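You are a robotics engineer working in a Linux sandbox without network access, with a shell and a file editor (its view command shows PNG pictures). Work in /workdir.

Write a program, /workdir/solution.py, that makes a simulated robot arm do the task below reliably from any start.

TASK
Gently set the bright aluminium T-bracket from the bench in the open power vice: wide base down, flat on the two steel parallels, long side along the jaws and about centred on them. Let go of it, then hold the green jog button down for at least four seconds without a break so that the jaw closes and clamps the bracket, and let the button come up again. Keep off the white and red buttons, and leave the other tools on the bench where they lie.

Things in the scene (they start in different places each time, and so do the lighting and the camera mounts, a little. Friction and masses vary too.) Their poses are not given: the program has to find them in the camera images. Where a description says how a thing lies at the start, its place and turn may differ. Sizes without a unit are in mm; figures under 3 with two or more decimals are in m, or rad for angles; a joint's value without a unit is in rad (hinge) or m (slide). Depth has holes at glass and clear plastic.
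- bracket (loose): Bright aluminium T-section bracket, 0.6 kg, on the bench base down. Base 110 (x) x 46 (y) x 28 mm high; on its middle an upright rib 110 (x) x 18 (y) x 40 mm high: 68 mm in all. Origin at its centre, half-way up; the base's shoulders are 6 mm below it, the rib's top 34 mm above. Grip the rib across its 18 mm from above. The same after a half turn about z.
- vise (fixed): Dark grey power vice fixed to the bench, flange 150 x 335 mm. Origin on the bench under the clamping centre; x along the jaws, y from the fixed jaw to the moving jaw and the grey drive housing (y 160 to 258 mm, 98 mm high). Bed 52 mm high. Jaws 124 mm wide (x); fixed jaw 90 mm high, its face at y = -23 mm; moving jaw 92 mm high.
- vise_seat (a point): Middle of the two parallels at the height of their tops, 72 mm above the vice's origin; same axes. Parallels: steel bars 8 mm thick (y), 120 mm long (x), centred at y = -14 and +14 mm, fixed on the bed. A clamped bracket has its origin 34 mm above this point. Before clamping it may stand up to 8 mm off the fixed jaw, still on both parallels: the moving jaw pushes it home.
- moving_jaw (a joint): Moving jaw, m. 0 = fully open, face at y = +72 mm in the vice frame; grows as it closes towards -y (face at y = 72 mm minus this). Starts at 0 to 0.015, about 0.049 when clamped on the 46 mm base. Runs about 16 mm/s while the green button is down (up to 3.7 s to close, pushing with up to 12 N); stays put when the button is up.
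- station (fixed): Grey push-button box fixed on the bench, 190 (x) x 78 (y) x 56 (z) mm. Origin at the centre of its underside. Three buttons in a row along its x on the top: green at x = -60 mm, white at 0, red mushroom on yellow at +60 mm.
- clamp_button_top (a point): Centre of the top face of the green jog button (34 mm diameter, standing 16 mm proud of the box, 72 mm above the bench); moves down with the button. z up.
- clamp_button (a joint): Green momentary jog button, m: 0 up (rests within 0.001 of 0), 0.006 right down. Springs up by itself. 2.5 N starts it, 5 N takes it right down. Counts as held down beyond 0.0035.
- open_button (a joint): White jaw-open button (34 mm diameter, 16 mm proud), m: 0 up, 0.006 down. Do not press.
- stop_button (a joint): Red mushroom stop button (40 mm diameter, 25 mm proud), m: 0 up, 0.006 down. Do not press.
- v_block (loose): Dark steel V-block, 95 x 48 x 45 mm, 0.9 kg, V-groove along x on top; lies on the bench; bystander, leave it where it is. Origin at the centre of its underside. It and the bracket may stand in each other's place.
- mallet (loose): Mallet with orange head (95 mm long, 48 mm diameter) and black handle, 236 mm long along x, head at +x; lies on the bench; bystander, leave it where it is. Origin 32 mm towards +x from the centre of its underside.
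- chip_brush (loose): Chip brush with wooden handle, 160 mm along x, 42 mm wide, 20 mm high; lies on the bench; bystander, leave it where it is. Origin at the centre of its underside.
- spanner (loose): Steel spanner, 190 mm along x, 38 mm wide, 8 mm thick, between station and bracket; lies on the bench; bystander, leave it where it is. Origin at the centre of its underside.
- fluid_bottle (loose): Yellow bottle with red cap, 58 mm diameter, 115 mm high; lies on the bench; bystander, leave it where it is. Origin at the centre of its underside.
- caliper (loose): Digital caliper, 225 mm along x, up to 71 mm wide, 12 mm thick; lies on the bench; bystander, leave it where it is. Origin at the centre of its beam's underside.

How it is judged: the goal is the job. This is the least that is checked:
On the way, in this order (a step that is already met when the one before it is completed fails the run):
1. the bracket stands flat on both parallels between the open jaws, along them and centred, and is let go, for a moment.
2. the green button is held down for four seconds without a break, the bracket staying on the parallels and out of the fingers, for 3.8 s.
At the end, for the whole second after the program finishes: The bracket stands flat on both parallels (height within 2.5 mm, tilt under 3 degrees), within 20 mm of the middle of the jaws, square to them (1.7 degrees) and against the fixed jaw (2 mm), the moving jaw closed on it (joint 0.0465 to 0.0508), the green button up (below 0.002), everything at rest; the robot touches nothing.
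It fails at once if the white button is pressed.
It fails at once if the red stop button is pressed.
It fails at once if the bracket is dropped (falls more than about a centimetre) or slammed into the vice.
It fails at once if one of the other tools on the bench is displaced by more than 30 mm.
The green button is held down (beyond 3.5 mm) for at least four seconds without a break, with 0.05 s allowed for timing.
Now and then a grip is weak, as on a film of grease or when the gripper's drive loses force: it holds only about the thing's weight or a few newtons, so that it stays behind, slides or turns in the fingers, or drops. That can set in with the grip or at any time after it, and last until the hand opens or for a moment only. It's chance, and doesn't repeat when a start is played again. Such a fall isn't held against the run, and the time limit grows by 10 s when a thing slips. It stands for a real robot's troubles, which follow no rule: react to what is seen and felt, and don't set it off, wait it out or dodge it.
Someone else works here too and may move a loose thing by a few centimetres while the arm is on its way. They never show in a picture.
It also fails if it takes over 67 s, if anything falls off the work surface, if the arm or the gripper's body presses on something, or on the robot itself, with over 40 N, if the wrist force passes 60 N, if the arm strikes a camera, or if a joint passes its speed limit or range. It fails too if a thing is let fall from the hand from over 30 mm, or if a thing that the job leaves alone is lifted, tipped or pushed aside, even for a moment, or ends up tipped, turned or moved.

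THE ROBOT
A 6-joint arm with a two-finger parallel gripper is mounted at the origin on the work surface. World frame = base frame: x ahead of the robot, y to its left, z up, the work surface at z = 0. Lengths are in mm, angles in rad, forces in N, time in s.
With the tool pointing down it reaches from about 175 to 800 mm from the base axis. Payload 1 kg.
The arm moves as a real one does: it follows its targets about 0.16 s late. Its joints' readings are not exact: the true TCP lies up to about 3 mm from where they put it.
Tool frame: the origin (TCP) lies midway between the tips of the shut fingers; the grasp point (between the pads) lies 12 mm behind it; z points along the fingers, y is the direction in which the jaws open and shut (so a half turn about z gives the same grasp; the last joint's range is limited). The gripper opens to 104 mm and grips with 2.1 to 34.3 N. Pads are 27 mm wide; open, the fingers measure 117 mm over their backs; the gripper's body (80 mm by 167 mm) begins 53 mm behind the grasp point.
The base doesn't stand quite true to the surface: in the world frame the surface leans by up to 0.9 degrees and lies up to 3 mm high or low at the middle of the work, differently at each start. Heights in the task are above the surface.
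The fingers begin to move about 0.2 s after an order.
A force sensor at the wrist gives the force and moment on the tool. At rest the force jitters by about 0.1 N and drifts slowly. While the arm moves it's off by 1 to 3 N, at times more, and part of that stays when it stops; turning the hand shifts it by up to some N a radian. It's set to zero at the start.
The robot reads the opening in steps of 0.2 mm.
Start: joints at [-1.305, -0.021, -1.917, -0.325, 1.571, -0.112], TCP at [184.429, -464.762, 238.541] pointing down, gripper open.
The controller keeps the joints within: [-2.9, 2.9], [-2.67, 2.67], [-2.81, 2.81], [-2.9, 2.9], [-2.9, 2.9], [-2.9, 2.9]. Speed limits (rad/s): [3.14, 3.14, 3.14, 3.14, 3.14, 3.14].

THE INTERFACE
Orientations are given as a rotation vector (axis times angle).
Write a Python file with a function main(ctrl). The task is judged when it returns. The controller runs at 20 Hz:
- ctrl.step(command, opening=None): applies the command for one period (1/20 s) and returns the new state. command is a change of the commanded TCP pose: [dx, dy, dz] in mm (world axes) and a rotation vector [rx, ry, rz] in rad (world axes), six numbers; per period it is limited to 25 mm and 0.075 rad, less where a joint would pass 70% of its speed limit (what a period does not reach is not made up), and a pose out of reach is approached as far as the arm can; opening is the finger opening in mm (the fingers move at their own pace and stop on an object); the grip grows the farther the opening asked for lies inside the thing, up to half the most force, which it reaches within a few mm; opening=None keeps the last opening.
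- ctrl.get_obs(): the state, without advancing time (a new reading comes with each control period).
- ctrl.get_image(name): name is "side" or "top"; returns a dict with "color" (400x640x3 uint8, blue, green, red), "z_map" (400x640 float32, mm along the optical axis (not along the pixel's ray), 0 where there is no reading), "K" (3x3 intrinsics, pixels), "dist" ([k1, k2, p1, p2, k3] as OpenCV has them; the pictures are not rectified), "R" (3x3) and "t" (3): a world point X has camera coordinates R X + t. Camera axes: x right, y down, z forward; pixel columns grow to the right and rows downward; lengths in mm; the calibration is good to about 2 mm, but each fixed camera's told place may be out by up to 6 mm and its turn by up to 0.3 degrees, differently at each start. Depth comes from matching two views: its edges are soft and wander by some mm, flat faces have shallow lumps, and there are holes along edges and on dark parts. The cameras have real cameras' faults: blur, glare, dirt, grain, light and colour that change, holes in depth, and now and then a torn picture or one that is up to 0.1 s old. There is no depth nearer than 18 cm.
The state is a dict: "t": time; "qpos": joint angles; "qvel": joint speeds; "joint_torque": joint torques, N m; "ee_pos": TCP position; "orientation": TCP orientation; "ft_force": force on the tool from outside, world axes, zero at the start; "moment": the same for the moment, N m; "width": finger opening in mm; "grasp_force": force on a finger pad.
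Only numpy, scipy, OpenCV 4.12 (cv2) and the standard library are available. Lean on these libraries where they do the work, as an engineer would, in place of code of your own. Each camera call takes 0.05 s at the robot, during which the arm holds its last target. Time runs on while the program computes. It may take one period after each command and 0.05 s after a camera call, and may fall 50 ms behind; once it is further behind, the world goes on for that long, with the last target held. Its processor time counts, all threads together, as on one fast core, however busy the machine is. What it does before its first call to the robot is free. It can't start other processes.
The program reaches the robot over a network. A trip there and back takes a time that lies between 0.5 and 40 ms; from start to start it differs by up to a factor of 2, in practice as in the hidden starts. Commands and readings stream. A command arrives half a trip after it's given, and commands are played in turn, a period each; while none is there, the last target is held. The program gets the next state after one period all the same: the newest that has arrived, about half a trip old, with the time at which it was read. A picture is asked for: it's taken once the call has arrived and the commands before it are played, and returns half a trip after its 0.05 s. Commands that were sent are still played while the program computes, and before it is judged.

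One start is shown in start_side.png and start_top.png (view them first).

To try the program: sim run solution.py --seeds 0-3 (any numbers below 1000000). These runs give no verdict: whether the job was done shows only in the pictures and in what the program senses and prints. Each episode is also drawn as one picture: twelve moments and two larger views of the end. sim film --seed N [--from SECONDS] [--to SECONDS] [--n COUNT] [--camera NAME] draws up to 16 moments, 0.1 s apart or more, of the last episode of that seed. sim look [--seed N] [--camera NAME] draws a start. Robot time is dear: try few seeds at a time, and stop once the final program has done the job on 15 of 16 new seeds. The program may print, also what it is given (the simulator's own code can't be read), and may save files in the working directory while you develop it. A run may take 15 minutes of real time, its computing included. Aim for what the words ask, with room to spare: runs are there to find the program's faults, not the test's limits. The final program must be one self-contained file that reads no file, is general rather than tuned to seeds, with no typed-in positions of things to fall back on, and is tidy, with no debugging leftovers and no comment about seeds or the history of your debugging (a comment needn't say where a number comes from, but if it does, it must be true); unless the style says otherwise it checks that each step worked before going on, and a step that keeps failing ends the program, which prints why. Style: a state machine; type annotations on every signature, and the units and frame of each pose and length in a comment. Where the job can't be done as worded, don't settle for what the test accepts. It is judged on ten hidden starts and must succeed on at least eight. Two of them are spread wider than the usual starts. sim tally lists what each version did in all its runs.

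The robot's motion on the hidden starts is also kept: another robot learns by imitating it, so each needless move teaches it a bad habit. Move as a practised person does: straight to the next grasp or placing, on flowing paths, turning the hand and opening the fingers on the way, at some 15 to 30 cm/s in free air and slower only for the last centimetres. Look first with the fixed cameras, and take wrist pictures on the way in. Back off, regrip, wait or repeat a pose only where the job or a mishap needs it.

View /workdir/start_side.png

View /workdir/start_top.png

```bash
cd /workdir; ls -la; sim --help; sim run --help; sim film --help; sim look --help; nproc; python3 -V
```

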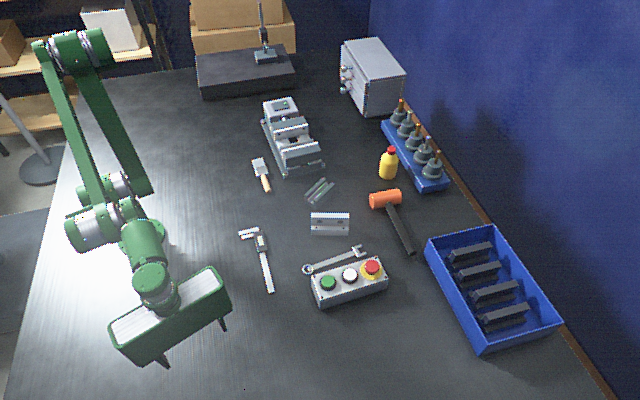

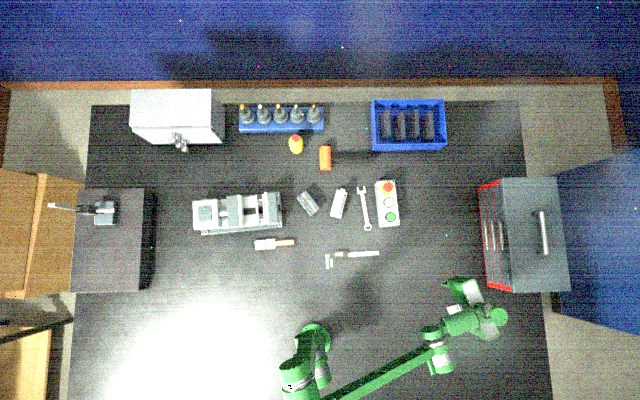

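```text
total 1008
drwxr-xr-x  3 agent agent   4096 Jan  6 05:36 .
drwxr-xr-x 23 root  root    4096 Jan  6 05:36 ..
drwxr-xr-x  2 agent agent   4096 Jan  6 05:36 pics
-rw-r--r--  1 agent agent 443304 Jan  1  1970 start_side.png
-rw-r--r--  1 agent agent 572925 Jan  1  1970 start_top.png
usage: sim [-h] {run,look,film,tally} ...

positional arguments:
  {run,look,film,tally}

options:
  -h, --help            show this help message and exit
usage: sim run [-h] [--seeds SEEDS] [--film] program

positional arguments:
  program

options:
  -h, --help     show this help message and exit
  --seeds SEEDS
  --film
usage: sim film [-h] [--seed SEED] [--from START] [--to STOP] [--n N]
                [--camera CAMERA]

options:
  -h, --help       show this help message and exit
  --seed SEED
  --from START
  --to STOP
  --n N
  --camera CAMERA
usage: sim look [-h] [--seed SEED] [--camera CAMERA]

options:
  -h, --help       show this help message and exit
  --seed SEED
  --camera CAMERA
4
Python 3.13.15
```

```bash
cd /workdir; mkdir -p data; cat > cap.py <<'E'
import pickle, numpy as np, os
def main(ctrl):
    o=ctrl.get_obs()
    d={'obs':o,'side':[],'top':[]}
    for i in range(6):
        for c in ('side','top'):
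            d[c].append(ctrl.get_image(c))
    print(o, ctrl.get_obs()['t'])
    for c in ('side','top'):
        im=d[c][0]; print(c,im['K'],im['dist'],-np.array(im['R']).T@im['t'])
    name='/workdir/data/cap_%d.pkl'%int(abs(d['side'][0]['t'][0]*1000))
    print(name)
    pickle.dump(d,open(name,'wb'))
E
time sim run cap.py --seeds 0-5; ls -la data pics
```

```text
seed 0: ran (2.24 s)
  peaks (forces smoothed over 0.04 s; joint_speed as a share of its limit): {'wrist_N': 0.01, 'joint_speed': 0.0}
  printed:
    {'t': 0.0, 'qpos': array([-1.30271369, -0.0205627 , -1.92027689, -0.32020634,  1.56994642,
           -0.11185377]), 'qvel': array([ 1.43228308e-03, -1.25705907e-03, -3.00459236e-03, -9.73251784e-04,
           -2.82408025e-03, -9.01647718e-05]), 'joint_torque': array([-2.34920516e-02, -1.04673151e+01,  9.12952756e+00, -1.82527585e+00,
           -1.66150365e-03,  3.75558674e-03]), 'ee_pos': array([ 184.63317296, -462.25340005,  235.82567886]), 'orientation': array([-2.59678293,  1.7591801 ,  0.01125111]), 'ft_force': array([0., 0., 0.]), 'moment': array([-3.74850963e-05, -5.27427280e-04,  3.19046247e-04]), 'grasp_force': 0.0, 'width': 103.77499999999999} 0.9333
    side [[381.59444444   0.         319.5       ]
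     [  0.         381.59444444 199.5       ]
     [  0.           0.           1.        ]] [0. 0. 0. 0. 0.] [ 345.00593923 -784.24319756  949.83823998]
    top [[291.92777778   0.         324.28888889]
     [  0.         291.92777778 207.89444444]
     [  0.           0.           1.        ]] [0. 0. 0. 0. 0.] [ 352.90773072  -56.63181238 1217.95932968]
    /workdir/data/cap_514144.pkl
seed 1: ran (2.38 s)
  peaks (forces smoothed over 0.04 s; joint_speed as a share of its limit): {'wrist_N': 0.02, 'joint_speed': 0.0}
  printed:
    {'t': 0.0, 'qpos': array([-1.30695637, -0.02055751, -1.92028185, -0.32018041,  1.56914659,
           -0.11182787]), 'qvel': array([-5.09244595e-04,  1.80589287e-04, -2.61243954e-03, -1.04127636e-05,
            3.21100860e-03,  2.74772910e-03]), 'joint_torque': array([ 1.54218313e-01, -1.05359705e+01,  9.11856522e+00, -1.83404213e+00,
            2.30187568e-02,  8.92637789e-03]), 'ee_pos': array([ 182.5096355 , -463.06890461,  235.81671342]), 'orientation': array([-2.59349271,  1.76503176,  0.01209666]), 'ft_force': array([0., 0., 0.]), 'moment': array([0.00611318, 0.00407522, 0.00230351]), 'grasp_force': 0.0, 'width': 103.77499999999999} 1.0667
    side [[381.59444444   0.         319.5       ]
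     [  0.         381.59444444 199.5       ]
     [  0.           0.           1.        ]] [0. 0. 0. 0. 0.] [ 373.03953426 -778.07213368  951.48058616]
    top [[291.92777778   0.         324.28888889]
     [  0.         291.92777778 207.89444444]
     [  0.           0.           1.        ]] [0. 0. 0. 0. 0.] [ 366.82757156  -24.80338345 1199.06638192]
    /workdir/data/cap_502515.pkl
seed 2: ran (2.38 s)
  peaks (forces smoothed over 0.04 s; joint_speed as a share of its limit): {'wrist_N': 0.01, 'joint_speed': 0.0}
  printed:
    {'t': 0.0, 'qpos': array([-1.30268857, -0.02056015, -1.92027863, -0.32020546,  1.57222527,
           -0.11183767]), 'qvel': array([-0.00110586, -0.00162939,  0.002399  ,  0.00147099,  0.00144645,
           -0.00239012]), 'joint_torque': array([-6.47814351e-02, -1.04746480e+01,  9.13211254e+00, -1.82617139e+00,
           -1.56388226e-02, -6.72435757e-03]), 'ee_pos': array([ 185.09684026, -462.12387287,  235.82354126]), 'orientation': array([-2.59535151,  1.75821211,  0.00893036]), 'ft_force': array([0., 0., 0.]), 'moment': array([-9.38442808e-05,  8.88111799e-04,  6.69719292e-04]), 'grasp_force': 0.0, 'width': 103.77499999999999} 1.0667
    side [[381.59444444   0.         319.5       ]
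     [  0.         381.59444444 199.5       ]
     [  0.           0.           1.        ]] [0. 0. 0. 0. 0.] [ 343.71668611 -777.85930956  948.55392597]
    top [[291.92777778   0.         324.28888889]
     [  0.         291.92777778 207.89444444]
     [  0.           0.           1.        ]] [0. 0. 0. 0. 0.] [ 346.59674081  -66.91323311 1197.20695613]
    /workdir/data/cap_516637.pkl
seed 3: ran (2.33 s)
  peaks (forces smoothed over 0.04 s; joint_speed as a share of its limit): {'wrist_N': 0.29, 'joint_speed': 0.0}
  printed:
    {'t': 0.0, 'qpos': array([-1.3026323 , -0.01915955, -1.92031037, -0.32004509,  1.5725895 ,
           -0.11180394]), 'qvel': array([-0.00135897,  0.00031134,  0.00355819, -0.00744387, -0.00027719,
           -0.00148178]), 'joint_torque': array([-1.76892785e-01, -8.51759689e+00,  9.09802755e+00, -1.82433551e+00,
           -2.93645736e-02, -1.44537206e-03]), 'ee_pos': array([ 185.19377944, -462.08871028,  235.08951614]), 'orientation': array([-2.59427902,  1.75744861,  0.01045328]), 'ft_force': array([0., 0., 0.]), 'moment': array([-0.00481257,  0.00075378,  0.00366874]), 'grasp_force': 0.0, 'width': 103.77499999999999} 1.0083
    side [[381.59444444   0.         319.5       ]
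     [  0.         381.59444444 199.5       ]
     [  0.           0.           1.        ]] [0. 0. 0. 0. 0.] [ 348.14625636 -769.84793631  938.14557197]
    top [[291.92777778   0.         324.28888889]
     [  0.         291.92777778 207.89444444]
     [  0.           0.           1.        ]] [0. 0. 0. 0. 0.] [ 360.37522832  -63.26796729 1226.70174414]
    /workdir/data/cap_506919.pkl
seed 4: ran (2.38 s)
  peaks (forces smoothed over 0.04 s; joint_speed as a share of its limit): {'wrist_N': 0.02, 'joint_speed': 0.0}
  printed:
    {'t': 0.0, 'qpos': array([-1.30693655, -0.02055888, -1.9202787 , -0.32022719,  1.56914048,
           -0.1118507 ]), 'qvel': array([-0.00049038,  0.0004499 , -0.0009247 , -0.00110829, -0.00313327,
            0.00027814]), 'joint_torque': array([ 1.17170419e-01, -1.05817536e+01,  9.10296742e+00, -1.81094113e+00,
            4.13887786e-03, -4.93727346e-03]), 'ee_pos': array([ 182.52038468, -463.07592001,  235.82639499]), 'orientation': array([-2.59356195,  1.764998  ,  0.012042  ]), 'ft_force': array([0., 0., 0.]), 'moment': array([ 0.00085371, -0.00159673,  0.00747189]), 'grasp_force': 0.0, 'width': 103.77499999999999} 1.0667
    side [[381.59444444   0.         319.5       ]
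     [  0.         381.59444444 199.5       ]
     [  0.           0.           1.        ]] [0. 0. 0. 0. 0.] [ 346.15146072 -764.85482092  953.69497621]
    top [[291.92777778   0.         324.28888889]
     [  0.         291.92777778 207.89444444]
     [  0.           0.           1.        ]] [0. 0. 0. 0. 0.] [ 379.42077487  -51.72531925 1225.30691269]
    /workdir/data/cap_522931.pkl
seed 5: ran (2.32 s)
  peaks (forces smoothed over 0.04 s; joint_speed as a share of its limit): {'wrist_N': 0.01, 'joint_speed': 0.0}
  printed:
    {'t': 0.0, 'qpos': array([-1.30270324, -0.02056332, -1.92028207, -0.3201693 ,  1.57171169,
           -0.11186186]), 'qvel': array([ 7.88553176e-04,  3.05750262e-03, -1.55378687e-03, -2.52106019e-03,
            7.32788044e-04, -9.02173302e-06]), 'joint_torque': array([-4.60265873e-02, -1.04669740e+01,  9.13038095e+00, -1.81934143e+00,
           -1.85137168e-02,  4.38247672e-03]), 'ee_pos': array([ 184.98583931, -462.14619955,  235.81752019]), 'orientation': array([-2.59566398,  1.75840154,  0.00949773]), 'ft_force': array([0., 0., 0.]), 'moment': array([-0.00719088, -0.00252911, -0.00061348]), 'grasp_force': 0.0, 'width': 103.77499999999999} 1.0
    side [[381.59444444   0.         319.5       ]
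     [  0.         381.59444444 199.5       ]
     [  0.           0.           1.        ]] [0. 0. 0. 0. 0.] [ 351.45087284 -791.69797158  956.96670624]
    top [[291.92777778   0.         324.28888889]
     [  0.         291.92777778 207.89444444]
     [  0.           0.           1.        ]] [0. 0. 0. 0. 0.] [ 356.13216366  -62.56431007 1227.67682271]
    /workdir/data/cap_494921.pkl
6 run
data:
total 126056
drwxr-xr-x 2 agent agent     4096 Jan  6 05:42 .
drwxr-xr-x 4 agent agent     4096 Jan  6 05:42 ..
-rw-r--r-- 1 agent agent 21510123 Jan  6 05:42 cap_494921.pkl
-rw-r--r-- 1 agent agent 21510123 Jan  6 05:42 cap_502515.pkl
-rw-r--r-- 1 agent agent 21510123 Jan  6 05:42 cap_506919.pkl
-rw-r--r-- 1 agent agent 21510123 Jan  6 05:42 cap_514144.pkl
-rw-r--r-- 1 agent agent 21510123 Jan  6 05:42 cap_516637.pkl
-rw-r--r-- 1 agent agent 21510123 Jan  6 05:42 cap_522931.pkl

pics:
total 8
drwxr-xr-x 2 agent agent 4096 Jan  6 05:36 .
drwxr-xr-x 4 agent agent 4096 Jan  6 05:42 ..

real	0m15.380s
user	0m0.021s
sys	0m0.011s
```

```bash
cd /workdir; i=0; for n in 514144 502515 516637 506919 522931 494921; do mv data/cap_$n.pkl data/s$i.pkl; i=$((i+1)); done
cat > v1.py <<'E'
import pickle,numpy as np,cv2,sys
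def cloud(im,z):
    K=im['K'];v,u=np.mgrid[:400,:640]
    P=np.stack([(u-K[0,2])/K[0,0]*z,(v-K[1,2])/K[1,1]*z,z],-1)
    return (P-im['t'])@im['R']
s=int(sys.argv[1])
d=pickle.load(open(f'data/s{s}.pkl','rb'))
rows=[]
for c,(x0,x1,y0,y1) in (('side',(200,460,80,330)),('top',(160,420,130,290))):
    col=np.mean([i['color'] for i in d[c]],0).astype(np.uint8)
    Z=np.array([i['z_map'] for i in d[c]]);Z[Z==0]=np.nan
    print(c,'temporal sd',np.nanmedian(np.nanstd(Z,0)[y0:y1,x0:x1]))
    z=np.nanmedian(Z,0)
    h=cloud(d[c][0],z)[...,2]
    hm=cv2.applyColorMap(np.clip((np.nan_to_num(h)+10)*2.2,0,255).astype(np.uint8),cv2.COLORMAP_TURBO);hm[np.isnan(h)]=0
    rows.append(np.hstack([cv2.resize(a[y0:y1,x0:x1],None,fx=3.5,fy=3.5,interpolation=ip) for a,ip in ((col,cv2.INTER_CUBIC),(hm,0))]))
cv2.imwrite('v.png',np.vstack(rows))
E
python3 v1.py 0 2>/dev/null; cp v.png v0.png; python3 v1.py 1 2>/dev/null
```

View /workdir/v0.png

View /workdir/v.png

```text
side temporal sd 2.859384
top temporal sd 2.3330197
side temporal sd 2.9131117
top temporal sd 2.2899475
```

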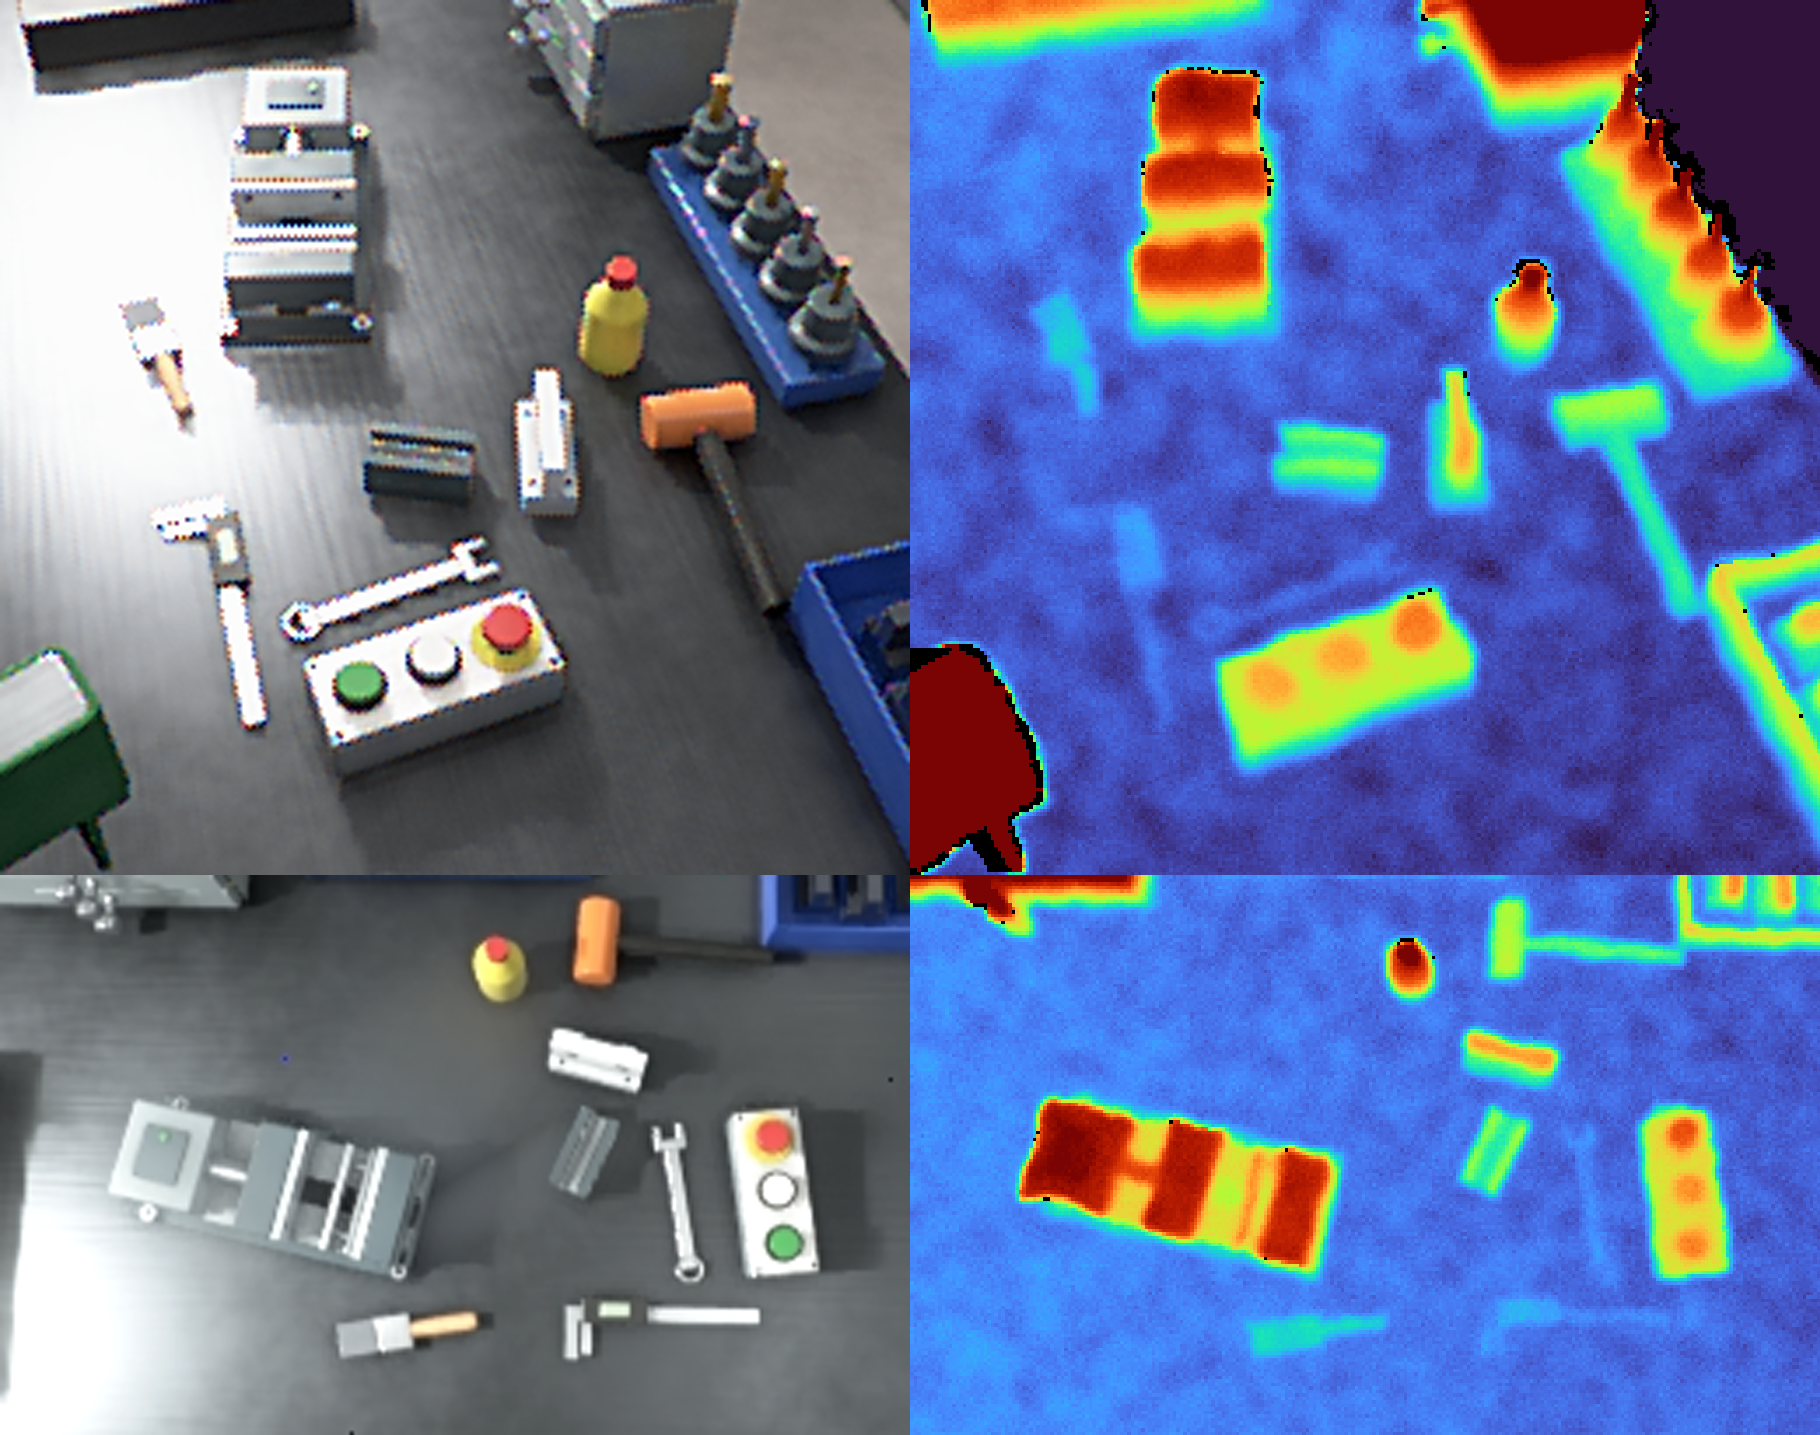

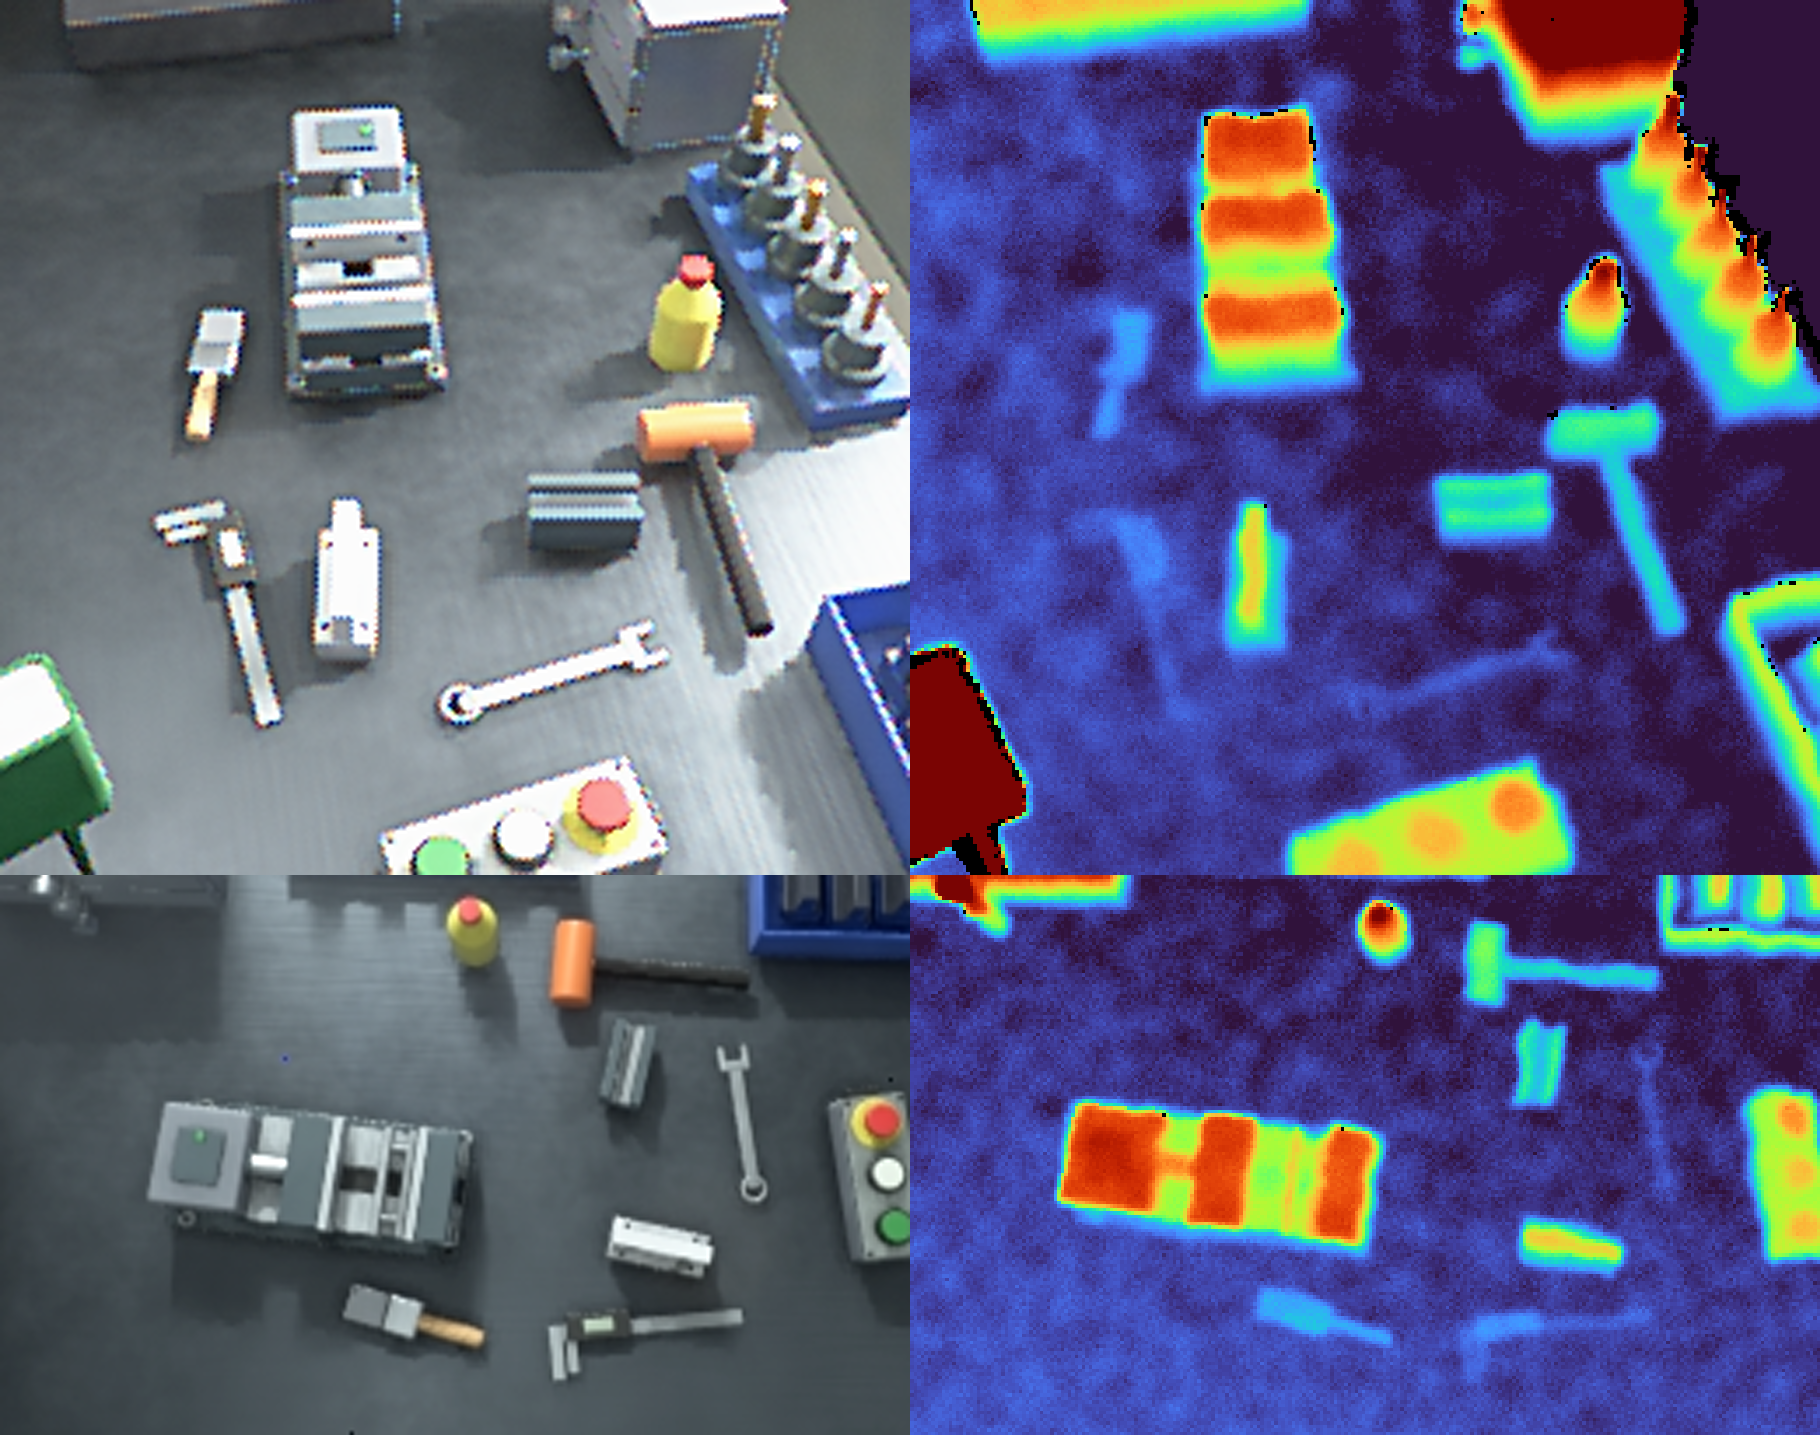

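```bash
cd /workdir; cat > p1.py <<'E'
import pickle,numpy as np,cv2,sys,time,warnings
warnings.simplefilter('ignore')
from scipy.optimize import least_squares
def cloud(im,z):
    K=im['K'];v,u=np.mgrid[:400,:640]
    P=np.stack([(u-K[0,2])/K[0,0]*z,(v-K[1,2])/K[1,1]*z,z],-1)
    return (P-im['t'])@im['R']
def plane(P):
    P=P.reshape(-1,3);P=P[(P[:,0]>200)&(P[:,0]<750)&(abs(P[:,1])<500)&(abs(P[:,2])<30)]
    A=np.c_[P[:,0]-480,P[:,1],np.ones(len(P))];k=np.ones(len(P),bool)
    for t in (12,8,5,5):
        c=np.linalg.lstsq(A[k],P[k,2])[0];k=abs(A@c-P[:,2])<t
    return c
VISE=np.array([[-75,75,-80,255,0,14],[-55,55,-70,160,0,52],[-62,62,-70,-23,0,90],[-62,62,65,120,52,92],[-55,55,160,258,0,98],[-60,60,10,18,52,72],[-60,60,-18,-10,52,72]],float)
BR=np.array([[-55,55,-23,23,0,28],[-55,55,-9,9,0,68]],float)
def loc(P,p):
    c,s=np.cos(p[2]),np.sin(p[2]);d=P-[p[0],p[1],0]
    return d@np.array([[c,-s,0],[s,c,0],[0,0,1]])
def sdf(L,B):
    q=abs(L[:,None]-(B[:,::2]+B[:,1::2])/2)-(B[:,1::2]-B[:,::2])/2
    return (np.linalg.norm(np.maximum(q,0),axis=2)+np.minimum(q.max(2),0)).min(1)
acc={'top':[], 'side':[]};accb={'top':[], 'side':[]}
maps=[]
for s in range(6):
    d=pickle.load(open(f'data/s{s}.pkl','rb'));C={}
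    for c in ('top','side'):
        Z=np.array([i['z_map'] for i in d[c]]);Z[Z==0]=np.nan
        P=cloud(d[c][0],np.nanmedian(Z,0));pl=plane(P);print(s,c,np.degrees(pl[:2]).round(2),pl[2].round(1),[plane(cloud(d[c][0],z))[2].round(1).item() for z in Z])
        P[...,2]-=(P[...,0]-480)*pl[0]+P[...,1]*pl[1]+pl[2]
        k=np.isfinite(P[...,2]);C[c]=(P[k],np.mean([i['color'] for i in d[c]],0)[k])
    P=np.vstack([C['top'][0]]);P=P[(P[:,0]>100)&(P[:,0]<900)&(abs(P[:,1])<700)]
    ij=((P[:,1]+700)//5*160+(P[:,0]-100)//5).astype(int)
    H=(np.bincount(ij,P[:,2],160*280)/np.maximum(np.bincount(ij,None,160*280),1)).reshape(280,160).astype(np.float32)
    maps.append(H)
    for name,B,R,n,a in (('vise',VISE,280,72,acc),('br',BR,80,36,accb)):
        g=np.arange(-R,R+1,5.);X,Y=np.meshgrid(g,g);G=np.stack([X,Y,0*X],-1).reshape(-1,3);best=(1e18,)
        Hp=cv2.copyMakeBorder(H,*[R//5]*4,cv2.BORDER_CONSTANT)
        for yaw in np.arange(n)*np.radians(5):
            L=loc(G,[0,0,yaw])[:,None]
            ins=lambda m:(L[...,0]>B[:,0]-m)&(L[...,0]<B[:,1]+m)&(L[...,1]>B[:,2]-m)&(L[...,1]<B[:,3]+m)
            T=(ins(0)*B[:,5]).max(1).reshape(X.shape).astype(np.float32);M=ins(12).any(1).reshape(X.shape).astype(np.float32)
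            r=cv2.matchTemplate(Hp,T,cv2.TM_SQDIFF,mask=M)/M.sum();mn,_,l,_=cv2.minMaxLoc(r)
            if mn<best[0]:best=(mn,102.5+l[0]*5,-697.5+l[1]*5,yaw)
        print('  ',name,np.sqrt(best[0]).round(1),best[1:3],np.degrees(best[3]).round())
        for c in C:
            P,col=C[c];p=np.array(best[1:])
            P0=P;P=P[(P[:,2]>18)&(np.hypot(*(P[:,:2]-p[:2]).T)<R+20)]
            for it in range(2):
                Q=P[sdf(loc(P,p),B)<15]
                r=least_squares(lambda p:sdf(loc(Q,p),B),p,loss='soft_l1',f_scale=2,x_scale=[1,1,.01]);p=r.x
            print('      ',c,p[:2].round(1),np.degrees(p[2]).round(2),len(Q),r.fun.std().round(2))
            a[c].append((loc(P0,p),col))
import itertools
out=[]
for c in acc:
    L=np.vstack([a[0] for a in acc[c]]);col=np.vstack([a[1] for a in acc[c]]);k=(abs(L[:,0])<100)&(L[:,1]>-110)&(L[:,1]<290);L=L[k];col=col[k]
    a=np.zeros((400,800,3),np.uint8);b=a.copy();e=np.zeros((260,800,3),np.uint8)
    cm=cv2.applyColorMap(np.clip((L[:,2]+10)*2.2,0,255).astype(np.uint8)[:,None],cv2.COLORMAP_TURBO)[:,0]
    for i in np.argsort(L[:,2]):
        q=(int((L[i,1]+110)*2),int((L[i,0]+100)*2))
        cv2.circle(a,q,2,cm[i].tolist(),-1);cv2.circle(b,q,2,col[i].tolist(),-1)
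        if 25<abs(L[i,0])<45:cv2.circle(e,(q[0],int(240-L[i,2]*2)),0,(255,255,255))
    for y in range(-100,290,20):cv2.putText(e,str(y),((y+110)*2-8,12),0,.35,(0,255,255));cv2.line(e,((y+110)*2,15),((y+110)*2,25),(0,255,255))
    out.append(np.vstack([a,b,e]))
cv2.imwrite('v.png',np.hstack(out))
cv2.imwrite('v0.png',cv2.resize(cv2.applyColorMap(np.clip((np.hstack(maps)+10)*2,0,255).astype(np.uint8),cv2.COLORMAP_TURBO),None,fx=2,fy=2))
E
python3 p1.py
```

View /workdir/v.png

View /workdir/v0.png

```text
0 top [-0.19  0.46] 5.8 [5.8, 5.7, 5.9, 5.8, 5.9, 6.1]
0 side [-0.22  0.55] 1.5 [1.4, 1.6, 1.5, 1.6, 1.6, 1.6]
   vise 20.8 (452.5, 207.5) 345.0
       top [458.7 208.9] 346.88 2936 4.48
       side [454.9 204.9] 348.4 2682 4.59
   br 16.1 (632.5, -67.5) 80.0
       top [635.6 -70.7] 75.3 309 2.75
       side [632.8 -70. ] 73.79 460 3.15
1 top [-0.75  0.24] -4.0 [-4.0, -4.0, -3.9, -3.8, -4.0, -3.9]
1 side [-0.85 -0.07] -5.5 [-5.3, -5.2, -5.4, -5.6, -5.3, -5.6]
   vise 18.3 (482.5, 147.5) 355.0
       top [483.6 149.1] 354.08 2964 4.26
       side [484.4 143.8] 353.57 2907 4.68
   br 11.4 (417.5, -152.5) 80.0
       top [ 417.9 -152. ] 81.77 335 3.15
       side [ 417.8 -153. ] 79.29 555 3.02
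2 top [0.13 0.69] 3.6 [3.5, 3.6, 3.7, 3.6, 3.7, 3.7]
2 side [0.35 0.65] 1.8 [1.8, 1.8, 1.9, 2.0, 1.9, 1.8]
   vise 20.6 (477.5, 257.5) 0.0
       top [478.6 262.7] -0.21 2985 4.31
       side [482.7 263.3] 0.46 2491 4.88
   br 13.3 (527.5, -32.5) 45.0
       top [528.3 -31.8] 42.19 295 2.91
       side [532.3 -30.3] 43.89 588 3.41
3 top [ 0.7  -0.02] 9.0 [9.0, 9.1, 9.0, 8.9, 9.1, 9.1]
3 side [0.93 0.05] -5.5 [-5.4, -5.5, -5.4, -5.3, -5.4, -5.5]
   vise 22.0 (547.5, 187.5) 0.0
       top [555.8 188.2] 1.83 2811 4.41
       side [565.4 193. ] 2.98 2752 4.78
   br 13.5 (587.5, -17.5) 155.0
       top [593.5 -20.4] 153.44 306 2.95
       side [592.7 -12.7] 151.79 627 3.84
4 top [-0.58 -0.08] -2.5 [-2.4, -2.5, -2.4, -2.6, -2.5, -2.3]
4 side [-0.68 -0.07] -0.4 [-0.3, -0.2, -0.4, -0.3, -0.3, -0.4]
   vise 21.3 (567.5, 137.5) 355.0
       top [571.5 141.8] 356.64 2765 4.51
       side [569.3 139.2] 355.85 2952 4.82
   br 11.1 (422.5, -107.5) 15.0
       top [ 424.6 -105.7] 13.28 295 2.99
       side [ 424.8 -105.1] 13.48 705 3.32
5 top [-0.07  0.74] -9.1 [-8.9, -9.1, -9.0, -9.0, -9.1, -9.2]
5 side [0.1  0.85] 7.0 [6.9, 6.9, 7.0, 7.1, 7.1, 7.1]
   vise 21.4 (547.5, 272.5) 355.0
       top [545.7 275. ] 354.51 2799 3.99
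       side [540.4 268.5] 354.95 2383 4.59
   br 13.4 (582.5, -32.5) 175.0
       top [588.7 -31.6] 177.62 267 3.17
       side [585.5 -33.3] 173.71 607 3.21
```

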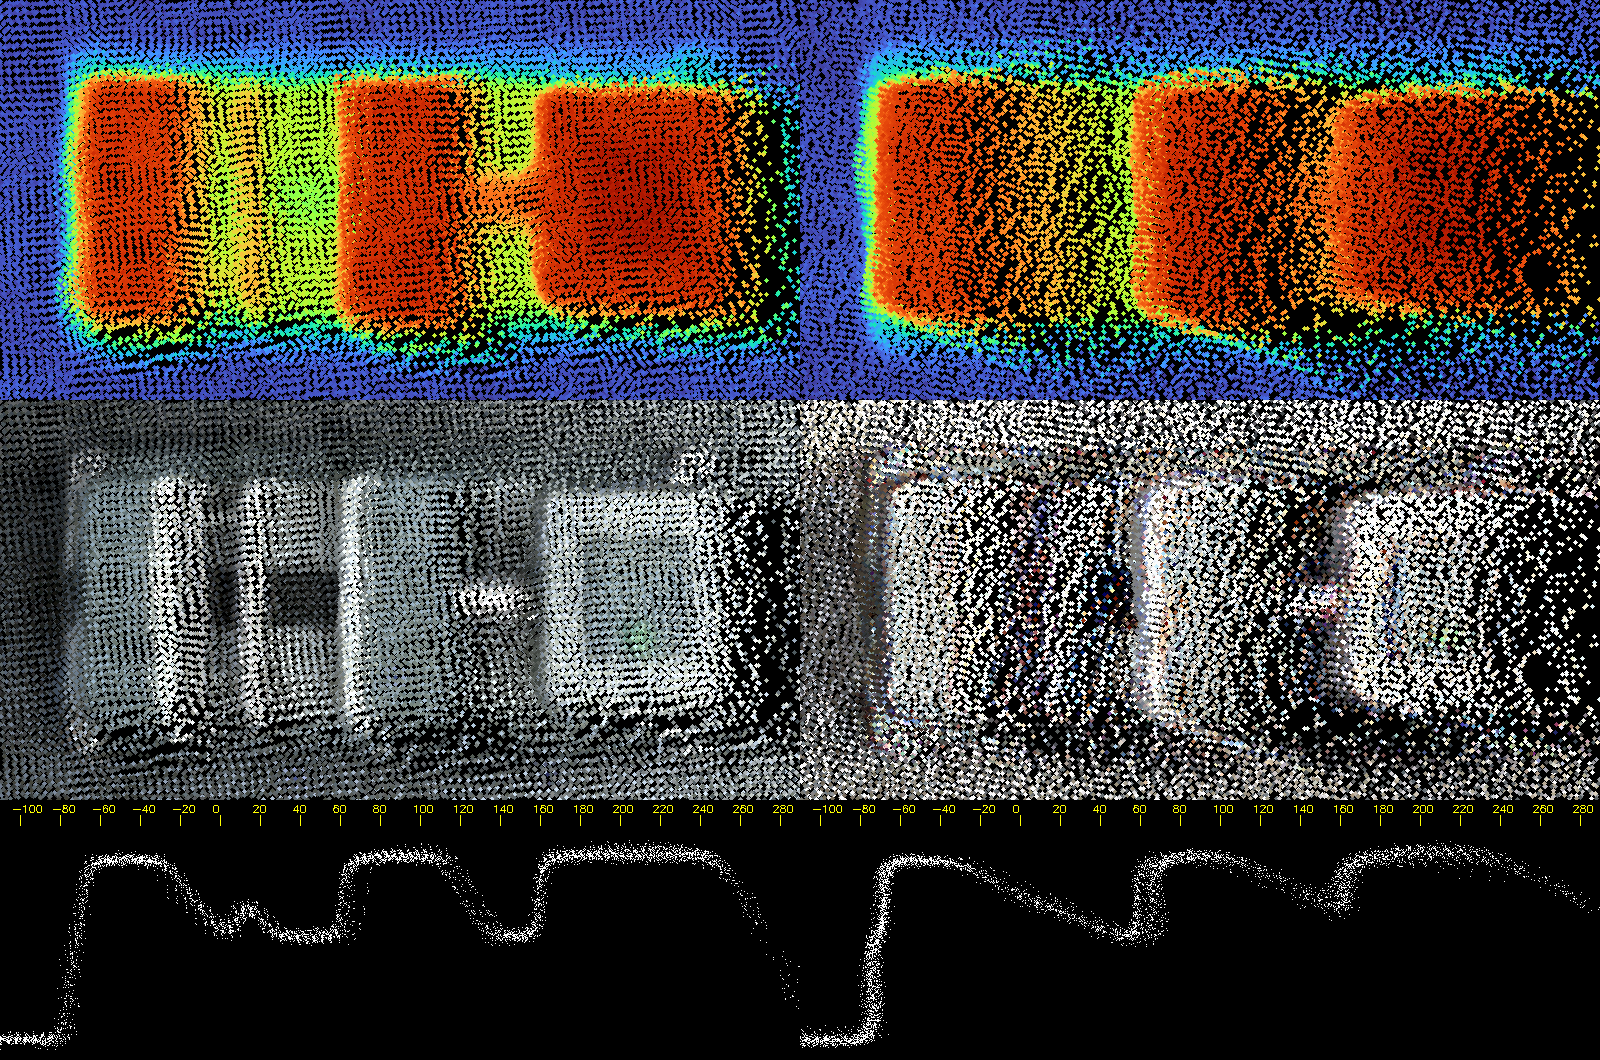

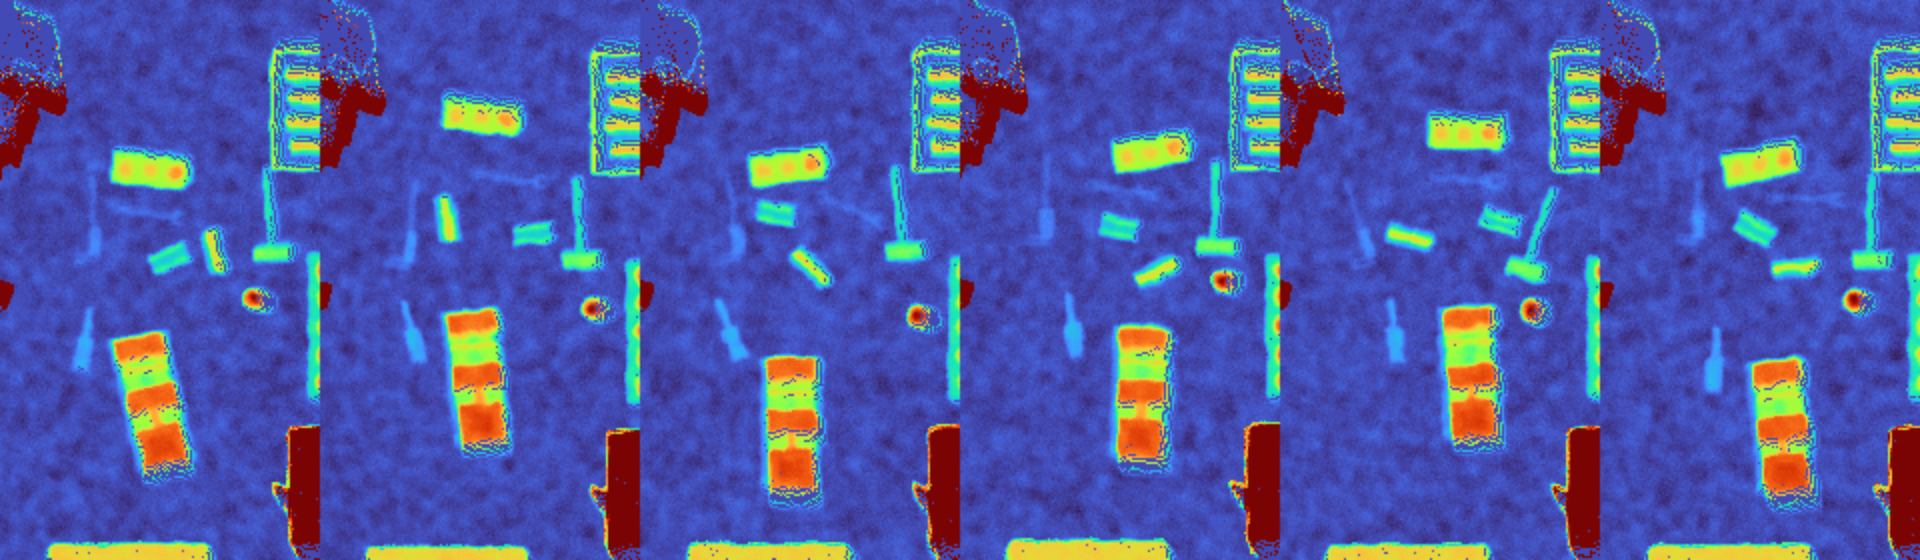

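```bash
cd /workdir; cat > p2.py <<'E'
exec(open('p1.py').read().split("acc={")[0])
init={0:((457,207,-12.5),(634,-70,75)),1:((484,146,-6),(418,-152,80)),2:((480,263,0),(530,-31,43)),3:((560,190,2),(593,-16,152)),4:((570,140,-4),(424,-105,13)),5:((543,272,-5),(587,-32,175))}
def render(o,D,B,p):
    z=-o[2]/D[...,2];ol=loc(o,p);Dl=loc(D,[0,0,p[2]]);inv=1/Dl.transpose(2,0,1)
    for b in B:
        a=(b[::2]-ol)[:,None,None]*inv;c=(b[1::2]-ol)[:,None,None]*inv
        n=np.minimum(a,c).max(0);f=np.maximum(a,c).min(0);z=np.where((n<f)&(n<z),n,z)
    return z
V=[]
for s in range(6):
    d=pickle.load(open(f'data/s{s}.pkl','rb'))
    for c in ('top','side'):
        im=d[c][0];Z=np.array([i['z_map'] for i in d[c]]);Z[Z==0]=np.nan;z=np.nanmean(Z,0);pl=plane(cloud(im,z))
        o=-im['R'].T@im['t'];o[2]-=(o[0]-480)*pl[0]+o[1]*pl[1]+pl[2]
        P=cloud(im,z);P[...,2]-=(P[...,0]-480)*pl[0]+P[...,1]*pl[1]+pl[2]
        for j,B in enumerate((VISE,BR)):
            p=np.array(init[s][j],float);p[2]=np.radians(p[2])
            m=(sdf(loc(P.reshape(-1,3),p),B)<18).reshape(400,640);x,y,w,h=cv2.boundingRect(cv2.dilate(m.astype(np.uint8),np.ones((7,7))))
            v,u=np.mgrid[:h*2,:w*2]/2-.25;K=im['K']
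            D=np.stack([(u+x-K[0,2])/K[0,0],(v+y-K[1,2])/K[1,1],1+0*u],-1)@im['R'];D[...,2]-=D[...,0]*pl[0]+D[...,1]*pl[1]
            V.append(dict(s=s,c=c,j=j,o=o,D=D,z=z[y:y+h,x:x+w],Z=Z[:,y:y+h,x:x+w],p=np.r_[p,7]))
def vise(g,jaw):
    return np.array([[-75,75,g[0],g[0]+335,0,g[1]],[-g[2],g[2],g[3],160,0,52],[-62,62,g[4],-23,0,90],[-62,62,72-jaw,72-jaw+g[5],52,92],[-g[6],g[6],160,258,0,g[7]],[-60,60,10,18,52,72],[-60,60,-18,-10,52,72],[-10,10,100,160,52,g[8]],[-30,30,180,238,0,g[9]]])
g=np.array([-80,14,55,-70,-70,55,55,94,82,98.])
def res(v,p,g,sg,z=None):
    r=render(v['o'],v['D'],BR if v['j'] else vise(g,p[3]),p)
    r=cv2.GaussianBlur(cv2.resize(r,None,fx=.5,fy=.5,interpolation=cv2.INTER_AREA),(0,0),sg,borderType=cv2.BORDER_REPLICATE)
    return np.nan_to_num(r-(v['z'] if z is None else z))
def gn(f,x,h,n=4):
    for i in range(n):
        r=f(x);J=np.array([(f(x+e)-f(x-e))/2 for e in np.diag(h)]).T;w=1/np.sqrt(1+(r/6)**2)
        x=x-np.linalg.lstsq(J*w[:,None],r*w)[0]*h
    return x
sg={'top':1.2,'side':1.2}
for it in range(3):
    for v in V:v['p']=gn(lambda p:res(v,p,g,sg[v['c']]).ravel(),v['p'],np.array([1,1,.01,1]))
    for c in sg: sg[c]=gn(lambda x:np.hstack([res(v,v['p'],g,x[0]).ravel() for v in V if v['c']==c]),np.array([sg[c]]),np.array([.05]))[0]
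    g=gn(lambda g:np.hstack([res(v,v['p'],g,sg[v['c']]).ravel() for v in V if not v['j']]),g,np.ones(10),2)
    print(sg,g.round(1))
can=np.zeros((420,640,3),np.uint8)
for v in V:
    r=res(v,v['p'],g,sg[v['c']]);ps=np.array([gn(lambda p:res(v,p,g,sg[v['c']],z).ravel(),v['p'],np.array([1,1,.01,1])) for z in v['Z']])
    print(v['s'],v['c'],v['j'],(v['p']*[1,1,57.3,1]).round(1),r.std().round(1),(ps.std(0)*[1,1,57.3,1]).round(2))
    y={('top',0):0,('top',1):90,('side',0):170,('side',1):310}[v['c'],v['j']];x=v['s']*106;r=r[:,:106]
    can[y:y+r.shape[0],x:x+r.shape[1]]=cv2.applyColorMap(np.clip(128+r*6,0,255).astype(np.uint8),cv2.COLORMAP_JET)
cv2.imwrite('v.png',cv2.resize(can,None,fx=2.5,fy=2.5,interpolation=0))
E
time python3 p2.py
```

View /workdir/v.png

```text
{'top': np.float64(1.2285845501070087), 'side': np.float64(1.4094999982670868)} [-74.5  14.3  58.  -74.5 -68.   53.9  55.4  91.9  80.4  96.7]
{'top': np.float64(1.15613380147259), 'side': np.float64(1.4124381438725624)} [-74.2  14.5  58.8 -73.8 -67.5  53.3  55.6  90.9  80.3  96.8]
{'top': np.float64(1.1315051540658916), 'side': np.float64(1.3917819332725963)} [-74.1  14.7  58.9 -73.6 -67.3  52.9  55.7  90.4  80.1  96.8]
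0 top 0 [458.5 208.9 -13.1  11.8] 4.0 [0.41 0.48 0.13 0.48]
0 top 1 [634.4 -72.3  75.3   7. ] 4.9 [0.48 0.91 1.05 0.  ]
0 side 0 [454.8 205.9 -12.3  13.1] 7.4 [0.66 0.55 0.3  0.57]
0 side 1 [630.8 -71.8  76.2   7. ] 5.9 [0.64 0.99 0.64 0.  ]
1 top 0 [482.6 148.1  -5.9   9.2] 3.3 [0.27 0.24 0.18 0.45]
1 top 1 [ 418.  -150.2   79.2    7. ] 3.6 [0.69 0.55 0.86 0.  ]
1 side 0 [484.5 143.3  -6.5   8.5] 6.5 [0.42 0.62 0.12 0.97]
1 side 1 [ 418.1 -156.9   78.9    7. ] 3.1 [0.52 0.51 0.28 0.  ]
2 top 0 [ 4.779e+02  2.631e+02 -3.000e-01  1.170e+01] 4.5 [0.46 0.32 0.16 0.69]
2 top 1 [525.1 -33.6  43.8   7. ] 2.5 [0.87 0.74 0.62 0.  ]
2 side 0 [4.820e+02 2.645e+02 1.000e-01 1.490e+01] 8.8 [0.54 0.73 0.19 1.19]
2 side 1 [531.2 -32.4  41.1   7. ] 5.6 [0.42 0.32 0.5  0.  ]
3 top 0 [555.2 187.4   1.6   9.3] 5.1 [0.55 0.58 0.2  0.88]
3 top 1 [590.8 -20.1 153.1   7. ] 2.8 [0.42 0.6  1.23 0.  ]
3 side 0 [562.  192.3   2.2   8.6] 9.5 [0.52 0.65 0.11 0.89]
3 side 1 [592.8 -16.9 152.4   7. ] 8.3 [1.   0.57 1.86 0.  ]
4 top 0 [570.3 138.3  -3.6  -2.1] 4.5 [0.49 0.17 0.14 0.89]
4 top 1 [ 423.4 -105.    13.8    7. ] 2.2 [0.44 0.36 1.41 0.  ]
4 side 0 [570.  136.6  -3.6  -0.6] 6.5 [0.35 0.43 0.29 0.88]
4 side 1 [ 424.1 -105.7   16.1    7. ] 4.3 [0.95 0.59 1.01 0.  ]
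5 top 0 [545.  273.1  -5.8   4. ] 4.8 [0.33 0.51 0.14 0.54]
5 top 1 [585.5 -31.9 174.6   7. ] 4.3 [1.22 0.44 0.49 0.  ]
5 side 0 [541.1 268.   -5.2   7. ] 8.2 [0.4  0.65 0.26 0.86]
5 side 1 [581.1 -33.2 171.3   7. ] 8.5 [1.01 0.5  1.07 0.  ]

real	1m55.574s
user	2m2.595s
sys	0m0.604s
```

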